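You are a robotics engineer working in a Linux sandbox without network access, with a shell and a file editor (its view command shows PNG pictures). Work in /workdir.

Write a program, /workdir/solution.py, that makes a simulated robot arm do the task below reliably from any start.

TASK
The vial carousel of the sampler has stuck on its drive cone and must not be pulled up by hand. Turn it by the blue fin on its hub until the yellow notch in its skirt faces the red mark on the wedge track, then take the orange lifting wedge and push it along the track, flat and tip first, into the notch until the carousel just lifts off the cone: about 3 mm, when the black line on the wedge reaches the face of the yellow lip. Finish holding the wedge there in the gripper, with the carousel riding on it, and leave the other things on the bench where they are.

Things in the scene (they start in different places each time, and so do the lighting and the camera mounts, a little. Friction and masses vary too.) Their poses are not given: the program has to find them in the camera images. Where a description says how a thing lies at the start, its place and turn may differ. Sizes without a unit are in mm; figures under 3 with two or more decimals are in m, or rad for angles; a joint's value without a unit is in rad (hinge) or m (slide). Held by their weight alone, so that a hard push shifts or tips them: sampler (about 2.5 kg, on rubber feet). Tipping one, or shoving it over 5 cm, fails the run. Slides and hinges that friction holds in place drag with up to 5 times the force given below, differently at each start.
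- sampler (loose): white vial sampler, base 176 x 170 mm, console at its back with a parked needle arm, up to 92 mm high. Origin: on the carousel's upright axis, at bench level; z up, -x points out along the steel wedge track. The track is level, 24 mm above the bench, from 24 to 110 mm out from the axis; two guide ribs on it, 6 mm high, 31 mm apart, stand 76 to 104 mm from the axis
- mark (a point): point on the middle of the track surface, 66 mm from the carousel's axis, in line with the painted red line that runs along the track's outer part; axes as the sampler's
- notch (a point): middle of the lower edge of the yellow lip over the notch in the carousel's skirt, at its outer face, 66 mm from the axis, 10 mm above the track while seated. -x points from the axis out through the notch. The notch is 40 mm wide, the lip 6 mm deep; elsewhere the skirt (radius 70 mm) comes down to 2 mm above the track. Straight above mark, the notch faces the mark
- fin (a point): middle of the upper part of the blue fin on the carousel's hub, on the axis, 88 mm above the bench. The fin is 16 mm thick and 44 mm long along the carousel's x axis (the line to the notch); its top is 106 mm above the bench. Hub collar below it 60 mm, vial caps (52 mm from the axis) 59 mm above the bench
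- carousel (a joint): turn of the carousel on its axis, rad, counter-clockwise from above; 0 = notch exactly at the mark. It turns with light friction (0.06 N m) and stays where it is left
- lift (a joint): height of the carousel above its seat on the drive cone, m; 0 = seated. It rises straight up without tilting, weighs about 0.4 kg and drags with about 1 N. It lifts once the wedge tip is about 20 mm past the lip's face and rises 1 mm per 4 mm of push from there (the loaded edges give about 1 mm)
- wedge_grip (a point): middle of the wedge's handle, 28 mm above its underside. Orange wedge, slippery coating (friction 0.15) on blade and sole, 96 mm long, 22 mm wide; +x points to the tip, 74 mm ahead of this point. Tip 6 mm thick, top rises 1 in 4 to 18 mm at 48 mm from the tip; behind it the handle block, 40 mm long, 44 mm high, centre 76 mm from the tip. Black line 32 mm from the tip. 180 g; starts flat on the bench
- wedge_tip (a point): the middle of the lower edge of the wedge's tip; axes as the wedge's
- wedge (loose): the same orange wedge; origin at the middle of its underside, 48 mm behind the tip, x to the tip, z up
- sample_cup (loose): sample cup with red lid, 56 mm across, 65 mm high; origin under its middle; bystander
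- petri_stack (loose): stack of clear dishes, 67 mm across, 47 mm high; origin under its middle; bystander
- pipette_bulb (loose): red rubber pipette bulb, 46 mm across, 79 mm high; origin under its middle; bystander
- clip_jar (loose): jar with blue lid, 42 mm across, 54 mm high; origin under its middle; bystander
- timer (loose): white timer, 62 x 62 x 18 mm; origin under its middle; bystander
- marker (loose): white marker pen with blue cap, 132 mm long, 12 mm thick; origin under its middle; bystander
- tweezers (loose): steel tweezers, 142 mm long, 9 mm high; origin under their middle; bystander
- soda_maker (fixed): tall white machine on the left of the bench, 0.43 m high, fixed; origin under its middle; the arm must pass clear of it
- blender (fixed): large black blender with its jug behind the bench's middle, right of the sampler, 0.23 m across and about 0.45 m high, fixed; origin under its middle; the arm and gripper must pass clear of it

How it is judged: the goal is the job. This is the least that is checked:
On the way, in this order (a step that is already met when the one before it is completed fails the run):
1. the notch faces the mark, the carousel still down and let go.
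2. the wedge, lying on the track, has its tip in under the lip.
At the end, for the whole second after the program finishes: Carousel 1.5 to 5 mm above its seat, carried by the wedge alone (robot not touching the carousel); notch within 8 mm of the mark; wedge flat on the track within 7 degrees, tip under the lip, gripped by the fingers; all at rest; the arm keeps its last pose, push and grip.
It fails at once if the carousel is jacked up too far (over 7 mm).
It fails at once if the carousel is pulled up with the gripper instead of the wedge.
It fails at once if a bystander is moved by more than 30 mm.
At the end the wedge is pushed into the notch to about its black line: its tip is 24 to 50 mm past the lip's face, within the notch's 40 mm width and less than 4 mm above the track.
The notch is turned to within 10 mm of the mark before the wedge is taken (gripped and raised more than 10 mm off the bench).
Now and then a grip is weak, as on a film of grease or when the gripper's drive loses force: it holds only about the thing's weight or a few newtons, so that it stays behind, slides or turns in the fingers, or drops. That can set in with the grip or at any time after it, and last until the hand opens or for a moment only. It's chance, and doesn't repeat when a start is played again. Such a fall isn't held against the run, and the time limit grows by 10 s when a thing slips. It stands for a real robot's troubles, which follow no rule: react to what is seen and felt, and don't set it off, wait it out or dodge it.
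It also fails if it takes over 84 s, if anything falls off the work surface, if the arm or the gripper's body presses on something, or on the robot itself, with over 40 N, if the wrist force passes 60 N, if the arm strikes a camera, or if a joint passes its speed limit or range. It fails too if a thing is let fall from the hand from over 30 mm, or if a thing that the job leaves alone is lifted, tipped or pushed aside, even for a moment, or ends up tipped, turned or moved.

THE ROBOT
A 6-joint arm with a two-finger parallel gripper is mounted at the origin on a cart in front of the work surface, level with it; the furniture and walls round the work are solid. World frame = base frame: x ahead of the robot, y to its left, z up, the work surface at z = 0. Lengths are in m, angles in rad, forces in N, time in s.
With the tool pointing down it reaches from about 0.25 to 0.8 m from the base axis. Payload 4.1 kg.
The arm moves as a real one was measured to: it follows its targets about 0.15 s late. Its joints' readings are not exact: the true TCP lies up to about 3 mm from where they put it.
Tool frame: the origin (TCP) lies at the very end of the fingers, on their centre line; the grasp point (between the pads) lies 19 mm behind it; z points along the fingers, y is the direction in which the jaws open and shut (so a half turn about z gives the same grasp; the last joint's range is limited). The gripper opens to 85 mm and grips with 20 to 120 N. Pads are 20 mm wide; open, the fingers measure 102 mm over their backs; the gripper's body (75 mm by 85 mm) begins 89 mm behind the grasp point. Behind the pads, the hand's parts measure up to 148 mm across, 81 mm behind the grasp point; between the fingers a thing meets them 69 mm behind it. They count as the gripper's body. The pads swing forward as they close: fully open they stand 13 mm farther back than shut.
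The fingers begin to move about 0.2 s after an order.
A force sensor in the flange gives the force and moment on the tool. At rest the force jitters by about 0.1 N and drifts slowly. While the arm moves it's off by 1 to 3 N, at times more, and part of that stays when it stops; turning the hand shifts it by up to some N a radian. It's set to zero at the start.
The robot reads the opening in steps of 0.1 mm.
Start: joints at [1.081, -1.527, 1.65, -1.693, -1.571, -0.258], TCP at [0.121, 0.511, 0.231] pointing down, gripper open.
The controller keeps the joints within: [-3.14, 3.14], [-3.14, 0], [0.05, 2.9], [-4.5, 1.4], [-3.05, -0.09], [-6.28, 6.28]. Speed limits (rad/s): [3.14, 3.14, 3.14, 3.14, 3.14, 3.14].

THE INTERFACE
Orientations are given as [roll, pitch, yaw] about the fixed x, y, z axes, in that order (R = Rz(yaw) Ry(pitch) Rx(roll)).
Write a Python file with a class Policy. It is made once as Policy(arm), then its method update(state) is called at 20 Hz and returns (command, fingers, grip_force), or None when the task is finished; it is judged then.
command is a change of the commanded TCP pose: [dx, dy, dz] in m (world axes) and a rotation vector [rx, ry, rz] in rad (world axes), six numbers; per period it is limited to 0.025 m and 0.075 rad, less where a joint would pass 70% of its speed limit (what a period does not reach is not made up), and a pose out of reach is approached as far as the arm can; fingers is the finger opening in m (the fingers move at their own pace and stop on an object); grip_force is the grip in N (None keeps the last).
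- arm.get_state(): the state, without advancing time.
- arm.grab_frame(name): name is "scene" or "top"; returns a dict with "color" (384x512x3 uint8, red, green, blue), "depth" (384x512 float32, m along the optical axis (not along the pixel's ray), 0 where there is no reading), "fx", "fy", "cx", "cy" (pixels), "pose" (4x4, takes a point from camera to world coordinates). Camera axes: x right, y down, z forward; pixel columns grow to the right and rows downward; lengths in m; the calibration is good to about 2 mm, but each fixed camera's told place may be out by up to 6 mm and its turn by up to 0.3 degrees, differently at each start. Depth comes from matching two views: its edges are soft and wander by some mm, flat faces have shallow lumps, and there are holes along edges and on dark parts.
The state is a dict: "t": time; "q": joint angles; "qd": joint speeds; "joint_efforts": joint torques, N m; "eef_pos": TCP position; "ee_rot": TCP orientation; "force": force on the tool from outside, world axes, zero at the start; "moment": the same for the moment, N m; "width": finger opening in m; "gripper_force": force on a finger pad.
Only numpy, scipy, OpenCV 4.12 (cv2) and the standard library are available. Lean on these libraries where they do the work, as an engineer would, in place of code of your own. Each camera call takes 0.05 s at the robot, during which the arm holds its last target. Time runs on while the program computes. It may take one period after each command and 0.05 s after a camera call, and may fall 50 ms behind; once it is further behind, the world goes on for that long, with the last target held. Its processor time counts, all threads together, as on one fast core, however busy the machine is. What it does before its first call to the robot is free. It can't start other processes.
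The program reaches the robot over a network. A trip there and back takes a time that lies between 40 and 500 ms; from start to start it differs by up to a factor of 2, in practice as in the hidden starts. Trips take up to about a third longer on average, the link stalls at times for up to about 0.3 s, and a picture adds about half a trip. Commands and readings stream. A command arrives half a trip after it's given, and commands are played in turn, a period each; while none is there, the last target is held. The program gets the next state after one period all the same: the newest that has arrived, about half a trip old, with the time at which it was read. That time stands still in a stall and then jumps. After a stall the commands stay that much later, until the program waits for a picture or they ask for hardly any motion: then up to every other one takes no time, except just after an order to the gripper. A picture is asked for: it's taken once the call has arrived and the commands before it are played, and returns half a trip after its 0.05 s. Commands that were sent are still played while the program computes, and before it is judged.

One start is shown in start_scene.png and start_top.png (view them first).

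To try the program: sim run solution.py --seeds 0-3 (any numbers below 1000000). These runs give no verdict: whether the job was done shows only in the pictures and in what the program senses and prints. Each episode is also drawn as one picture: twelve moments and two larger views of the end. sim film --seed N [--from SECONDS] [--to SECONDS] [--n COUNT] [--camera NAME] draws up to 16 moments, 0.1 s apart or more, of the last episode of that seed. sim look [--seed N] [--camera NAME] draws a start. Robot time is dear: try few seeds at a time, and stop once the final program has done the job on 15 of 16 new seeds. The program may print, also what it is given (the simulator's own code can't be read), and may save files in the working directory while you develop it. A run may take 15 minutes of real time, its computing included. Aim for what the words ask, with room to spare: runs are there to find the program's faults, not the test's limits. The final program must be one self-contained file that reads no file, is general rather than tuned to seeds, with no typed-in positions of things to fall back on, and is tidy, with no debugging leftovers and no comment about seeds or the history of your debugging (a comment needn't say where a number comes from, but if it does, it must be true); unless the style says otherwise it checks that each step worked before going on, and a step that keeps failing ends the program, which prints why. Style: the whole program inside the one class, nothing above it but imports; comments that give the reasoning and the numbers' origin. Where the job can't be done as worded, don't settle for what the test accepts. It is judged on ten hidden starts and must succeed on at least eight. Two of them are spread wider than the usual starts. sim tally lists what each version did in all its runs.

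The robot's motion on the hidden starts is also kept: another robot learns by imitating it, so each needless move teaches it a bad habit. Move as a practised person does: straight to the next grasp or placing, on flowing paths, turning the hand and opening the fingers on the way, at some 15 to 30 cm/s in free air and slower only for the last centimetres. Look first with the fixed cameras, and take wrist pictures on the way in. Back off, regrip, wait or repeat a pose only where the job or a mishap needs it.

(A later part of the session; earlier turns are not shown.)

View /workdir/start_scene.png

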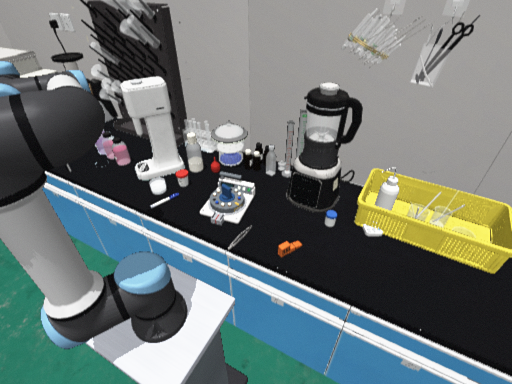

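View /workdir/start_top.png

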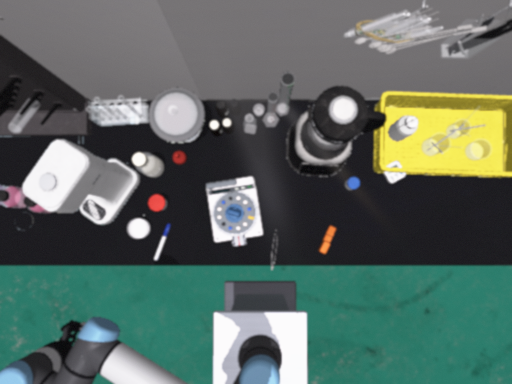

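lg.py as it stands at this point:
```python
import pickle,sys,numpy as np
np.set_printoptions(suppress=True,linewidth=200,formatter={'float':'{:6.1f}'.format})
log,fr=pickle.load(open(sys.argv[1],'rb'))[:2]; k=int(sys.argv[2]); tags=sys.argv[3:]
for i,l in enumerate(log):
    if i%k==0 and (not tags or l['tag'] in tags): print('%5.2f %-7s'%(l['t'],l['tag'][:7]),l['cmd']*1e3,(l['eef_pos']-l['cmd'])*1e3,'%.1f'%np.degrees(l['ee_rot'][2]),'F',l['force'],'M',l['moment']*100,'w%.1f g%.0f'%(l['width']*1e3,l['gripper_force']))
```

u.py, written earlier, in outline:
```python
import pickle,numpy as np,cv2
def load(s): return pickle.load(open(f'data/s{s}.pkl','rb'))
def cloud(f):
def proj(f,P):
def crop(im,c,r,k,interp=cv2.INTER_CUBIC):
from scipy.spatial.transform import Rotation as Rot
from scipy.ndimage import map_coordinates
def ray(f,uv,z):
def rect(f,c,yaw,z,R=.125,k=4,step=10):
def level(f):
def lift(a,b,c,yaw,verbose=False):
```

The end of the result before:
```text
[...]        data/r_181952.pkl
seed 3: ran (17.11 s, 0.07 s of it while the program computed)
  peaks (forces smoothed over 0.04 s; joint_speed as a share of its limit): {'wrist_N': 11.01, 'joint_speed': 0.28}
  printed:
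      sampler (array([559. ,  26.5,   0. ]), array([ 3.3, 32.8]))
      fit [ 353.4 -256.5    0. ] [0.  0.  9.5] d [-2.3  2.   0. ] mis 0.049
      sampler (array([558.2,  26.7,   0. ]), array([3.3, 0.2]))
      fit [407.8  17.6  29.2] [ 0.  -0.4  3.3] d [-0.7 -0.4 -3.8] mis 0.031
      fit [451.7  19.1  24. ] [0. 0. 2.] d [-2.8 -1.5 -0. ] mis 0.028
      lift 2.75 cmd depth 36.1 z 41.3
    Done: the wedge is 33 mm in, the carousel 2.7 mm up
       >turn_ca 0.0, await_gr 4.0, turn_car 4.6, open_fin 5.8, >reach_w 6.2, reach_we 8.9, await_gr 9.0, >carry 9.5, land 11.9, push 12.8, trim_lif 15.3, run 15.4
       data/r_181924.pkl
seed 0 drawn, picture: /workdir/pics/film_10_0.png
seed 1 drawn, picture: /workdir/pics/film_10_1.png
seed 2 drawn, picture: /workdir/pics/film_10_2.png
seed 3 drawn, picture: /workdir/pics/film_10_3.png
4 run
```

```bash
cd /workdir; python3 lg.py data/r_181924.pkl 2 await_grip turn_carousel open_fingers '>carry' land push trim_lift;  python3 lg.py data/r_181918.pkl 2 turn_carousel land push trim_lift
cat > ends.py <<'E'
from u import *
import sys
I=[]
for k in sys.argv[1:]:
    log,fr=pickle.load(open(k,'rb')); f=[f for f in fr if f['name']=='scene'][-1]
    im=crop(f['color'][:,:,::-1],proj(f,f['pos']+[.03,0,0]),25,10); cv2.putText(im,k[5:],(5,20),0,.6,(0,255,0)); I.append(im)
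while len(I)%4: I.append(0*I[0])
cv2.imwrite('a.png',np.vstack([np.hstack(I[i:i+4]) for i in range(0,len(I),4)]))
E
python3 ends.py data/r_181935.pkl data/r_181918.pkl data/r_181952.pkl data/r_181924.pkl
```

View /workdir/a.png

```text
 4.03 await_g [ 558.1   26.9   75.0] [  -0.0    0.0    3.2] 36.1 F [   0.5   -1.3   -0.2] M [  -1.4    0.2   -0.4] w44.0 g0
 4.13 await_g [ 558.1   26.9   75.0] [  -0.1    0.0    1.0] 36.1 F [   0.4   -1.2    0.0] M [  -1.2    0.1   -0.6] w44.0 g0
 4.23 await_g [ 558.1   26.9   75.0] [  -0.0   -0.0    0.3] 36.1 F [   0.2   -1.0    0.3] M [  -1.1    0.7   -0.5] w44.0 g0
 4.33 await_g [ 558.1   26.9   75.0] [  -0.0    0.0    0.1] 36.1 F [   0.1   -1.1    0.2] M [  -1.3    0.9    0.3] w44.0 g0
 4.43 await_g [ 558.1   26.9   75.0] [   0.0   -0.0    0.0] 36.1 F [   0.1   -1.2    0.2] M [  -1.4    0.4   -1.5] w30.7 g0
 4.53 await_g [ 558.1   26.9   75.0] [   0.0   -0.0    0.0] 36.1 F [   0.1   -1.3    0.5] M [  -1.6   -0.3   -0.8] w16.9 g0
 4.63 turn_ca [ 558.1   26.9   75.0] [   0.1   -0.0    0.3] 36.1 F [  -1.0   -1.0    3.9] M [  -2.5   36.0    6.3] w13.1 g62
 4.72 turn_ca [ 558.1   26.9   75.0] [   0.1   -0.0    0.3] 36.1 F [  -0.9   -0.9    3.7] M [  -3.3   35.1    7.1] w13.1 g62
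 4.83 turn_ca [ 558.1   26.9   75.0] [   0.1   -0.0    0.3] 36.1 F [  -0.9   -0.9    3.9] M [  -1.8   35.9    6.3] w13.1 g62
 4.93 turn_ca [ 558.1   26.9   75.0] [   0.1   -0.0    0.3] 36.0 F [  -1.1   -0.9    3.8] M [   0.9   38.8   12.5] w13.1 g62
 5.03 turn_ca [ 558.1   26.9   75.0] [   0.1   -0.0    0.3] 35.3 F [  -0.7   -0.8    3.5] M [   1.6   38.2   11.5] w13.1 g62
 5.12 turn_ca [ 558.1   26.9   75.0] [   0.1   -0.0    0.3] 33.8 F [  -0.4   -0.9    3.9] M [   2.0   38.3   12.3] w13.1 g62
 5.22 turn_ca [ 558.1   26.9   75.0] [   0.1   -0.0    0.3] 30.8 F [  -0.9   -1.6    3.8] M [   1.3   36.8   12.9] w13.1 g62
 5.33 turn_ca [ 558.1   26.8   75.0] [   0.1   -0.0    0.3] 26.7 F [  -0.4   -1.5    3.9] M [  -1.1   35.8   12.4] w13.1 g62
 5.42 turn_ca [ 558.1   26.8   75.0] [   0.1   -0.0    0.3] 21.9 F [  -0.9   -1.0    4.0] M [  -2.1   33.8   14.0] w13.1 g62
 5.53 turn_ca [ 558.2   26.8   75.0] [   0.1   -0.0    0.3] 16.5 F [  -0.7   -1.0    3.7] M [  -3.8   33.2   12.6] w13.1 g62
 5.63 turn_ca [ 558.2   26.8   75.0] [   0.1   -0.0    0.3] 11.8 F [  -0.6   -1.7    3.8] M [  -3.9   32.9   12.5] w13.1 g62
 5.72 turn_ca [ 558.2   26.8   75.0] [   0.1   -0.0    0.3] 8.2 F [  -0.8   -1.9    4.7] M [  -3.6   33.1   12.3] w13.1 g62
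 5.83 open_fi [ 558.2   26.8   75.0] [   0.1   -0.0    0.3] 5.4 F [  -0.7   -1.8    3.6] M [  -2.4   34.5   10.8] w13.1 g62
 6.19 open_fi [ 558.2   26.8   75.0] [  -0.1    0.0   -0.0] 3.3 F [   0.5   -1.3    0.3] M [  -2.4    0.3   -1.0] w20.3 g0
 9.00 await_g [ 353.4 -256.5   14.0] [  -0.0    0.1    5.6] 9.5 F [   0.9   -2.0   -0.5] M [  -3.2    1.1   -1.0] w44.0 g0
 9.40 await_g [ 353.4 -256.5   14.0] [   0.0   -0.0    0.0] 9.5 F [  -0.1   -1.7    0.0] M [  -3.3    1.7   -0.9] w35.6 g0
 9.51 >carry  [ 353.4 -256.5   14.1] [   0.1   -0.1    0.1] 9.5 F [  -1.0   -0.2   14.8] M [  44.7   41.7    2.8] w19.8 g42
 9.60 >carry  [ 353.4 -256.5   15.0] [   0.2   -0.3   -0.7] 9.5 F [  -0.4   -1.4    6.5] M [   5.6   13.3    0.5] w19.0 g59
 9.71 >carry  [ 353.4 -256.4   18.7] [   0.2   -0.4   -4.3] 9.5 F [  -0.2   -1.7    5.3] M [  -7.1    6.2    1.3] w19.0 g59
 9.80 >carry  [ 353.6 -255.0   25.4] [   0.0   -1.8  -11.1] 9.5 F [   0.8   -2.3    2.2] M [ -27.5  -17.3   -1.5] w19.0 g59
 9.89 >carry  [ 354.4 -249.2   33.5] [  -1.1   -7.2  -18.9] 9.5 F [   0.2   -1.7   -2.5] M [  -1.5    3.9   -0.6] w18.9 g59
10.01 >carry  [ 356.1 -236.6   39.9] [  -2.8  -19.5  -22.5] 9.5 F [   0.3   -1.9   -3.3] M [  -5.2    2.7   -1.6] w18.9 g56
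10.11 >carry  [ 358.7 -217.6   43.4] [  -5.3  -37.4  -20.6] 9.5 F [   0.1   -1.8   -3.8] M [ -12.2    5.1   -1.6] w18.7 g60
10.21 >carry  [ 361.7 -194.8   45.1] [  -7.7  -55.8  -15.2] 9.3 F [   0.1   -2.8   -3.1] M [ -18.0    7.5   -1.7] w18.7 g60
10.31 >carry  [ 365.0 -171.1   46.4] [  -9.4  -69.6   -9.7] 9.1 F [  -0.9   -3.6   -2.6] M [ -20.1    7.7   -1.0] w18.7 g60
10.40 >carry  [ 368.2 -147.3   47.6] [ -10.5  -78.8   -6.6] 8.8 F [  -0.1   -2.1   -3.0] M [ -15.1    6.9   -1.9] w18.7 g60
10.51 >carry  [ 371.4 -123.6   48.8] [ -10.6  -80.3   -4.9] 8.3 F [  -0.6   -1.8   -2.3] M [ -10.2    5.6   -2.2] w18.7 g60
10.60 >carry  [ 374.6  -99.8   50.0] [ -10.9  -83.2   -4.5] 7.8 F [   0.1   -2.7   -2.9] M [  -5.7    4.9   -1.9] w18.7 g60
10.70 >carry  [ 377.9  -76.1   51.2] [ -10.9  -83.5   -4.4] 7.3 F [   0.6   -2.2   -3.0] M [  -3.8    4.5   -1.8] w18.7 g60
10.80 >carry  [ 381.1  -52.3   52.5] [ -10.9  -83.6   -4.4] 6.8 F [  -0.4   -1.7   -2.9] M [  -4.4    4.1   -2.1] w18.7 g60
10.90 >carry  [ 384.3  -29.0   53.6] [ -10.9  -83.2   -4.3] 6.2 F [  -0.4   -2.6   -3.2] M [  -4.5    3.6   -1.2] w18.7 g60
11.01 >carry  [ 387.7   -8.4   54.4] [ -10.8  -78.1   -3.8] 5.6 F [   0.9   -1.7   -3.2] M [  -3.5    4.0   -2.1] w18.7 g60
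11.10 >carry  [ 391.4    6.6   54.3] [ -11.6  -71.3   -2.6] 5.2 F [   0.4   -1.9   -3.0] M [  -2.7    4.4   -1.5] w18.7 g60
11.21 >carry  [ 395.5   14.6   53.2] [ -12.2  -54.1   -0.3] 4.6 F [   0.6   -1.4   -2.3] M [   1.1    4.3   -2.2] w18.7 g60
11.31 >carry  [ 399.7   17.3   51.3] [ -13.2  -35.5    2.4] 4.1 F [   0.3   -1.0   -3.5] M [   7.4    4.3   -2.0] w18.7 g60
11.39 >carry  [ 403.6   17.8   49.4] [ -14.2  -21.6    4.6] 3.8 F [  -0.0   -1.6   -2.9] M [  10.2    5.1   -2.6] w18.7 g60
11.51 >carry  [ 406.4   17.9   48.0] [ -12.7   -8.4    5.3] 3.5 F [   0.1   -1.0   -2.8] M [   9.8    3.7   -1.9] w18.7 g60
11.61 >carry  [ 407.9   18.0   47.3] [ -10.1   -3.1    4.6] 3.4 F [   0.1   -1.3   -2.8] M [   4.8    4.2   -2.2] w18.7 g60
11.70 >carry  [ 408.4   18.1   47.0] [  -7.1   -1.2    3.3] 3.3 F [  -0.2   -1.9   -2.7] M [   0.3    3.7   -1.9] w18.7 g60
11.81 >carry  [ 408.5   18.1   47.0] [  -3.7   -0.3    1.6] 3.3 F [  -0.5   -1.6   -3.4] M [  -3.6    1.3   -1.4] w18.7 g60
12.18 land    [ 408.5   18.1   45.7] [  -0.2    0.0    1.1] 3.3 F [  -0.3   -1.8   -2.7] M [  -3.2    3.8   -1.4] w18.7 g60
12.28 land    [ 408.5   18.1   43.9] [  -0.2    0.0    2.9] 3.3 F [  -0.0   -1.9   -2.8] M [  -2.9    4.6   -1.9] w18.7 g60
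12.38 land    [ 408.5   18.1   41.7] [  -0.2    0.0    5.1] 3.3 F [  -0.4   -1.7   -2.5] M [  -2.8    4.1   -1.2] w18.7 g60
12.48 land    [ 408.5   18.1   40.4] [  -0.1    0.0    5.4] 3.3 F [  -0.1   -1.6   -2.7] M [  -3.8    4.8   -1.3] w18.7 g60
12.58 land    [ 408.5   18.1   39.8] [  -0.1    0.0    4.5] 3.3 F [   0.2   -1.5   -2.9] M [  -2.8    4.3   -1.4] w18.7 g60
12.68 land    [ 408.5   18.1   39.4] [  -0.1    0.0    3.2] 3.3 F [   0.3   -1.7   -2.7] M [  -4.2    3.4   -1.7] w18.7 g60
12.78 push    [ 408.7   18.1   41.3] [  -0.1   -0.0    0.0] 3.3 F [  -0.9   -1.7    4.0] M [   0.4   -7.8    0.8] w18.7 g61
12.88 push    [ 410.0   18.2   41.3] [  -1.0   -0.2   -0.7] 3.3 F [  -1.7   -1.4    7.7] M [   2.5  -11.9    0.9] w18.7 g61
12.98 push    [ 412.0   18.3   41.3] [  -2.8   -0.4   -1.0] 3.3 F [  -1.9   -1.4   11.5] M [   5.2  -10.0    0.3] w18.7 g62
13.08 push    [ 414.0   18.4   41.3] [  -4.6   -0.5   -0.4] 3.3 F [   0.8   -1.8    3.2] M [  -6.8  -66.2   -2.7] w18.7 g61
13.18 push    [ 416.0   18.5   41.3] [  -6.2   -0.5   -0.0] 3.3 F [  -1.0   -1.9    2.7] M [  -7.8   -3.1   -1.7] w18.7 g61
13.28 push    [ 418.0   18.6   41.3] [  -7.0   -0.5    0.1] 3.3 F [  -1.1   -2.3    2.4] M [  -3.4   -2.8   -1.1] w18.7 g61
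13.38 push    [ 420.0   18.7   41.3] [  -7.4   -0.5    0.1] 3.3 F [  -0.4   -1.9    2.4] M [  -4.0   -3.3   -1.3] w18.7 g61
13.47 push    [ 421.9   18.8   41.3] [  -7.5   -0.5    0.2] 3.3 F [  -1.0   -1.9    2.2] M [  -3.9   -3.4   -1.6] w18.7 g61
13.58 push    [ 423.9   19.0   41.3] [  -7.3   -0.5    0.2] 3.3 F [  -1.2   -1.7    1.3] M [  -3.0   -3.9   -1.3] w18.7 g61
13.68 push    [ 425.9   19.1   41.3] [  -7.3   -0.5    0.2] 3.3 F [  -0.9   -1.8    2.3] M [  -3.9   -3.8   -0.8] w18.7 g61
13.78 push    [ 427.9   19.2   41.3] [  -7.3   -0.5    0.2] 3.3 F [  -1.4   -2.2    2.7] M [  -3.8   -3.9   -2.1] w18.7 g61
13.88 push    [ 429.9   19.3   41.3] [  -7.4   -0.5    0.2] 3.3 F [  -1.1   -1.8    2.1] M [  -4.3   -3.9   -1.3] w18.7 g61
13.97 push    [ 431.9   19.4   41.3] [  -7.7   -0.5    0.2] 3.3 F [  -1.1   -1.8    2.1] M [  -4.0   -4.1   -1.3] w18.7 g61
14.08 push    [ 433.9   19.5   41.3] [  -7.3   -0.5    0.2] 3.3 F [  -1.6   -1.4    2.1] M [  -4.2   -3.7   -2.0] w18.7 g61
14.18 push    [ 435.9   19.7   41.3] [  -7.5   -0.5    0.2] 3.3 F [  -0.9   -1.8    2.2] M [  -3.9   -3.9   -1.8] w18.7 g61
14.28 push    [ 437.9   19.8   41.3] [  -7.5   -0.5    0.2] 3.3 F [  -1.2   -1.6    1.9] M [  -3.0   -3.0   -1.2] w18.7 g61
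14.38 push    [ 439.9   19.9   41.3] [  -7.5   -0.5    0.2] 3.3 F [  -1.1   -1.7    2.3] M [  -4.7   -0.8   -1.2] w18.7 g61
14.48 push    [ 441.9   20.0   41.3] [  -7.4   -0.5    0.2] 3.3 F [  -1.2   -1.6    1.9] M [  -3.5    0.2   -1.3] w18.7 g61
14.57 push    [ 443.9   20.1   41.3] [  -7.5   -0.5    0.2] 3.3 F [  -2.0   -1.8    2.4] M [  -4.6   13.2   -0.7] w18.7 g61
14.68 push    [ 445.9   20.2   41.3] [  -7.6   -0.5    0.1] 3.3 F [  -3.2   -2.0    2.7] M [  -7.2   45.8   -0.7] w18.7 g61
14.78 push    [ 447.9   20.3   41.3] [  -7.6   -0.5    0.1] 3.3 F [  -4.5   -2.3    3.3] M [  -9.3   84.1   -1.0] w18.7 g61
14.88 push    [ 449.9   20.5   41.3] [  -7.7   -0.5    0.0] 3.3 F [  -6.1   -2.0    4.2] M [ -10.8  119.1   -1.2] w18.7 g61
14.98 push    [ 451.9   20.6   41.3] [  -7.8   -0.5    0.0] 3.3 F [  -6.9   -2.1    4.5] M [ -13.9  148.1   -0.4] w18.7 g61
15.08 push    [ 453.4   20.7   41.3] [  -7.4   -0.5   -0.0] 3.3 F [  -7.1   -2.5    4.3] M [ -13.7  144.7   -1.5] w18.7 g61
15.18 push    [ 454.2   20.7   41.3] [  -6.3   -0.4   -0.0] 3.3 F [  -6.3   -2.1    4.5] M [ -12.0  142.0   -1.2] w18.7 g61
15.28 trim_li [ 454.5   20.7   41.3] [  -4.4   -0.3   -0.0] 3.3 F [  -6.7   -2.2    3.9] M [ -11.7  139.3   -1.0] w18.7 g61
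15.38 trim_li [ 454.5   20.7   41.3] [  -2.6   -0.2   -0.0] 3.3 F [  -6.1   -2.0    3.9] M [ -13.0  136.8   -1.5] w18.7 g61
 4.34 turn_ca [ 608.4  114.4   75.0] [   0.1    0.2    0.3] 60.2 F [  -8.4    1.3    8.0] M [  54.6  221.8    9.7] w13.1 g62
 4.44 turn_ca [ 608.1  114.5   75.0] [   0.3    0.0    0.3] 60.2 F [  -7.3    1.3    7.4] M [  52.2  186.5    7.8] w13.1 g62
 4.53 turn_ca [ 607.9  114.6   75.0] [   0.4   -0.1    0.3] 60.2 F [  -7.2    1.5    7.2] M [  51.3  183.1    9.2] w13.1 g62
 4.64 turn_ca [ 607.8  114.7   75.0] [   0.4   -0.0    0.3] 60.1 F [  -5.9    0.9    6.7] M [  41.4  143.7   11.5] w13.1 g62
 4.74 turn_ca [ 607.8  114.8   75.0] [   0.3   -0.0    0.3] 59.6 F [  -4.4    0.5    5.7] M [  25.0  108.0   26.5] w13.1 g62
 4.84 turn_ca [ 607.7  114.8   75.0] [   0.2   -0.0    0.3] 58.0 F [  -3.7    0.1    5.5] M [  13.4   82.6   26.7] w13.1 g62
 4.93 turn_ca [ 607.7  114.8   75.0] [   0.2   -0.0    0.3] 55.5 F [  -4.0   -0.4    5.0] M [   3.1   67.6   27.1] w13.1 g62
 5.04 turn_ca [ 607.7  114.8   75.0] [   0.2    0.0    0.3] 51.2 F [  -4.1   -0.3    5.1] M [  -5.8   58.5   27.0] w13.1 g62
 5.14 turn_ca [ 607.7  114.8   75.0] [   0.2    0.0    0.4] 46.4 F [  -3.5   -1.1    5.2] M [ -12.9   54.2   27.3] w13.1 g62
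 5.24 turn_ca [ 607.7  114.8   75.0] [   0.2    0.0    0.4] 41.4 F [  -4.4   -0.4    4.2] M [ -17.8   53.2   27.1] w13.1 g62
 5.34 turn_ca [ 607.7  114.7   75.0] [   0.2    0.0    0.4] 36.2 F [  -5.1   -1.5    4.7] M [ -21.4   53.6   27.0] w13.1 g62
 5.44 turn_ca [ 607.7  114.7   75.0] [   0.2    0.0    0.4] 31.2 F [  -4.9   -1.3    4.8] M [ -25.4   54.2   26.0] w13.1 g62
 5.54 turn_ca [ 607.6  114.7   75.0] [   0.2    0.0    0.4] 26.5 F [  -4.7   -1.1    5.2] M [ -27.8   56.8   25.8] w13.1 g62
 5.63 turn_ca [ 607.6  114.6   75.0] [   0.2    0.0    0.3] 22.9 F [  -5.5   -0.7    4.9] M [ -29.4   57.9   25.5] w13.1 g62
 5.74 turn_ca [ 607.6  114.6   75.0] [   0.2    0.0    0.4] 20.1 F [  -6.2   -0.8    4.9] M [ -30.4   55.4   24.9] w13.1 g62
12.38 land    [ 465.2   68.0   45.7] [  -0.2   -0.0    1.2] 18.2 F [  -4.6   -0.7   -1.4] M [  -1.8    4.4   -0.5] w19.0 g59
12.49 land    [ 465.2   68.0   43.9] [  -0.1    0.0    2.9] 18.2 F [  -4.7   -0.6   -0.9] M [  -1.9    4.5   -0.5] w19.0 g59
12.59 land    [ 465.2   68.0   41.7] [  -0.1    0.0    4.9] 18.2 F [  -4.5   -0.0   -0.9] M [  -1.8    3.9   -0.4] w19.0 g59
12.69 land    [ 465.2   68.0   40.4] [  -0.1    0.0    5.1] 18.2 F [  -4.8   -0.2   -0.5] M [  -2.2    4.4   -0.2] w19.0 g59
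12.79 land    [ 465.2   68.0   39.8] [  -0.1    0.0    3.9] 18.2 F [  -4.8   -0.5   -1.0] M [  -1.9    5.1   -0.6] w19.0 g59
12.89 land    [ 465.2   68.0   39.4] [  -0.1    0.0    2.4] 18.2 F [  -4.0   -0.5   -1.4] M [  -2.1    3.4   -1.2] w19.0 g59
12.98 land    [ 465.2   68.0   39.0] [  -0.1    0.0    1.6] 18.2 F [  -4.0   -0.7   -1.3] M [  -1.8    4.1   -0.7] w19.0 g59
13.09 land    [ 465.2   68.0   38.6] [  -0.1    0.0    1.2] 18.2 F [  -4.1   -0.2   -1.3] M [  -2.4    2.6   -0.7] w19.0 g59
13.19 land    [ 465.2   68.0   38.2] [  -0.1    0.0    1.1] 18.2 F [  -4.4   -0.5   -1.2] M [  -2.2    3.8   -0.6] w19.0 g59
13.29 land    [ 465.2   68.0   37.8] [  -0.1    0.0    1.1] 18.2 F [  -4.6   -0.3    0.4] M [  -0.7    4.8   -0.8] w19.0 g59
13.39 push    [ 465.4   68.1   38.7] [  -0.2   -0.1    0.0] 18.2 F [  -5.2   -0.4    3.5] M [   2.0   12.0    1.2] w19.0 g59
13.49 push    [ 466.6   68.5   38.7] [  -1.2   -0.5   -0.2] 18.2 F [  -5.8   -0.5    6.5] M [   3.8   22.1    1.1] w19.0 g60
13.59 push    [ 468.5   69.1   38.7] [  -2.9   -1.1   -0.3] 18.2 F [  -5.7   -0.8    7.7] M [   3.8   22.2    0.5] w19.0 g60
13.69 push    [ 470.4   69.7   38.7] [  -4.6   -1.6   -0.0] 18.2 F [  -5.1   -0.7    3.0] M [  -7.9   13.5   -0.9] w19.0 g59
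13.78 push    [ 472.3   70.4   38.7] [  -5.6   -1.9    0.1] 18.2 F [  -5.1   -0.7    1.7] M [  -5.4   11.3   -0.6] w19.0 g59
13.89 push    [ 474.2   71.0   38.7] [  -5.7   -1.9    0.1] 18.2 F [  -5.1   -0.8    1.1] M [  -4.7   11.6   -0.9] w19.0 g59
13.99 push    [ 476.1   71.6   38.7] [  -5.8   -2.0    0.1] 18.2 F [  -4.8   -0.8    1.8] M [  -5.6   11.4   -1.3] w19.0 g59
14.08 push    [ 478.0   72.2   38.7] [  -6.0   -2.0    0.1] 18.2 F [  -5.1   -0.6    2.1] M [  -5.5   12.5   -0.4] w19.0 g59
14.19 push    [ 479.9   72.9   38.7] [  -5.8   -2.0    0.1] 18.2 F [  -4.9   -0.9    2.6] M [  -5.6   12.0   -0.9] w19.0 g59
14.29 push    [ 481.8   73.5   38.7] [  -5.8   -2.0    0.1] 18.2 F [  -5.4   -0.3    2.4] M [  -5.3   13.9   -0.2] w19.0 g59
14.38 push    [ 483.7   74.1   38.7] [  -6.0   -2.0    0.1] 18.2 F [  -5.8   -1.0    2.3] M [  -6.4   15.8   -0.7] w19.0 g59
14.48 push    [ 485.6   74.7   38.7] [  -6.0   -2.0    0.1] 18.2 F [  -5.9   -0.5    1.8] M [  -5.8   15.8   -1.3] w19.0 g59
14.58 push    [ 487.5   75.4   38.7] [  -6.0   -2.0    0.1] 18.2 F [  -5.7   -0.4    2.2] M [  -7.1   17.5   -0.5] w19.0 g59
14.69 push    [ 489.4   76.0   38.7] [  -5.8   -2.0    0.1] 18.2 F [  -5.3   -1.0    2.3] M [  -7.0   17.4   -1.0] w19.0 g59
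14.79 push    [ 491.3   76.6   38.7] [  -5.8   -2.0    0.1] 18.2 F [  -5.2   -1.1    2.5] M [  -8.1   18.3   -0.9] w19.0 g59
14.89 push    [ 493.2   77.2   38.7] [  -5.8   -2.0    0.2] 18.2 F [  -5.4   -0.8    2.4] M [  -7.7   18.8   -1.0] w19.0 g59
14.99 push    [ 495.1   77.9   38.7] [  -5.8   -2.0    0.2] 18.2 F [  -5.4   -0.9    2.9] M [  -8.6   19.4   -1.0] w19.0 g59
15.09 push    [ 497.0   78.5   38.7] [  -5.8   -2.0    0.2] 18.2 F [  -5.8   -1.4    3.5] M [ -12.6   29.5   -1.5] w19.0 g59
15.19 push    [ 498.9   79.1   38.7] [  -5.8   -2.0    0.2] 18.2 F [  -7.3   -1.6    4.0] M [ -25.3   68.6   -0.4] w19.0 g59
15.29 push    [ 500.8   79.7   38.7] [  -5.9   -2.1    0.2] 18.2 F [  -8.8   -1.7    5.4] M [ -39.2  110.4   -0.4] w19.0 g59
15.39 push    [ 502.7   80.3   38.7] [  -6.0   -2.1    0.2] 18.2 F [  -9.6   -2.4    6.6] M [ -49.3  138.5   -0.8] w19.0 g60
15.49 push    [ 504.6   81.0   38.7] [  -6.0   -2.1    0.2] 18.2 F [  -9.5   -2.4    6.5] M [ -51.4  137.3   -1.0] w19.0 g60
15.59 push    [ 506.3   81.5   38.7] [  -5.8   -2.1    0.2] 18.2 F [  -9.9   -2.3    6.2] M [ -50.0  139.8   -1.0] w19.0 g60
15.69 push    [ 507.2   81.8   38.7] [  -4.8   -1.8    0.2] 18.2 F [  -9.6   -2.1    6.2] M [ -51.5  139.1   -0.8] w19.0 g60
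15.78 push    [ 507.8   82.0   38.7] [  -3.7   -1.4    0.2] 18.2 F [ -10.0   -2.1    6.0] M [ -50.3  139.7   -0.0] w19.0 g60
15.89 trim_li [ 507.8   82.0   38.7] [  -1.9   -0.8    0.2] 18.2 F [ -10.0   -2.2    6.2] M [ -51.0  140.5   -0.9] w19.0 g60
```

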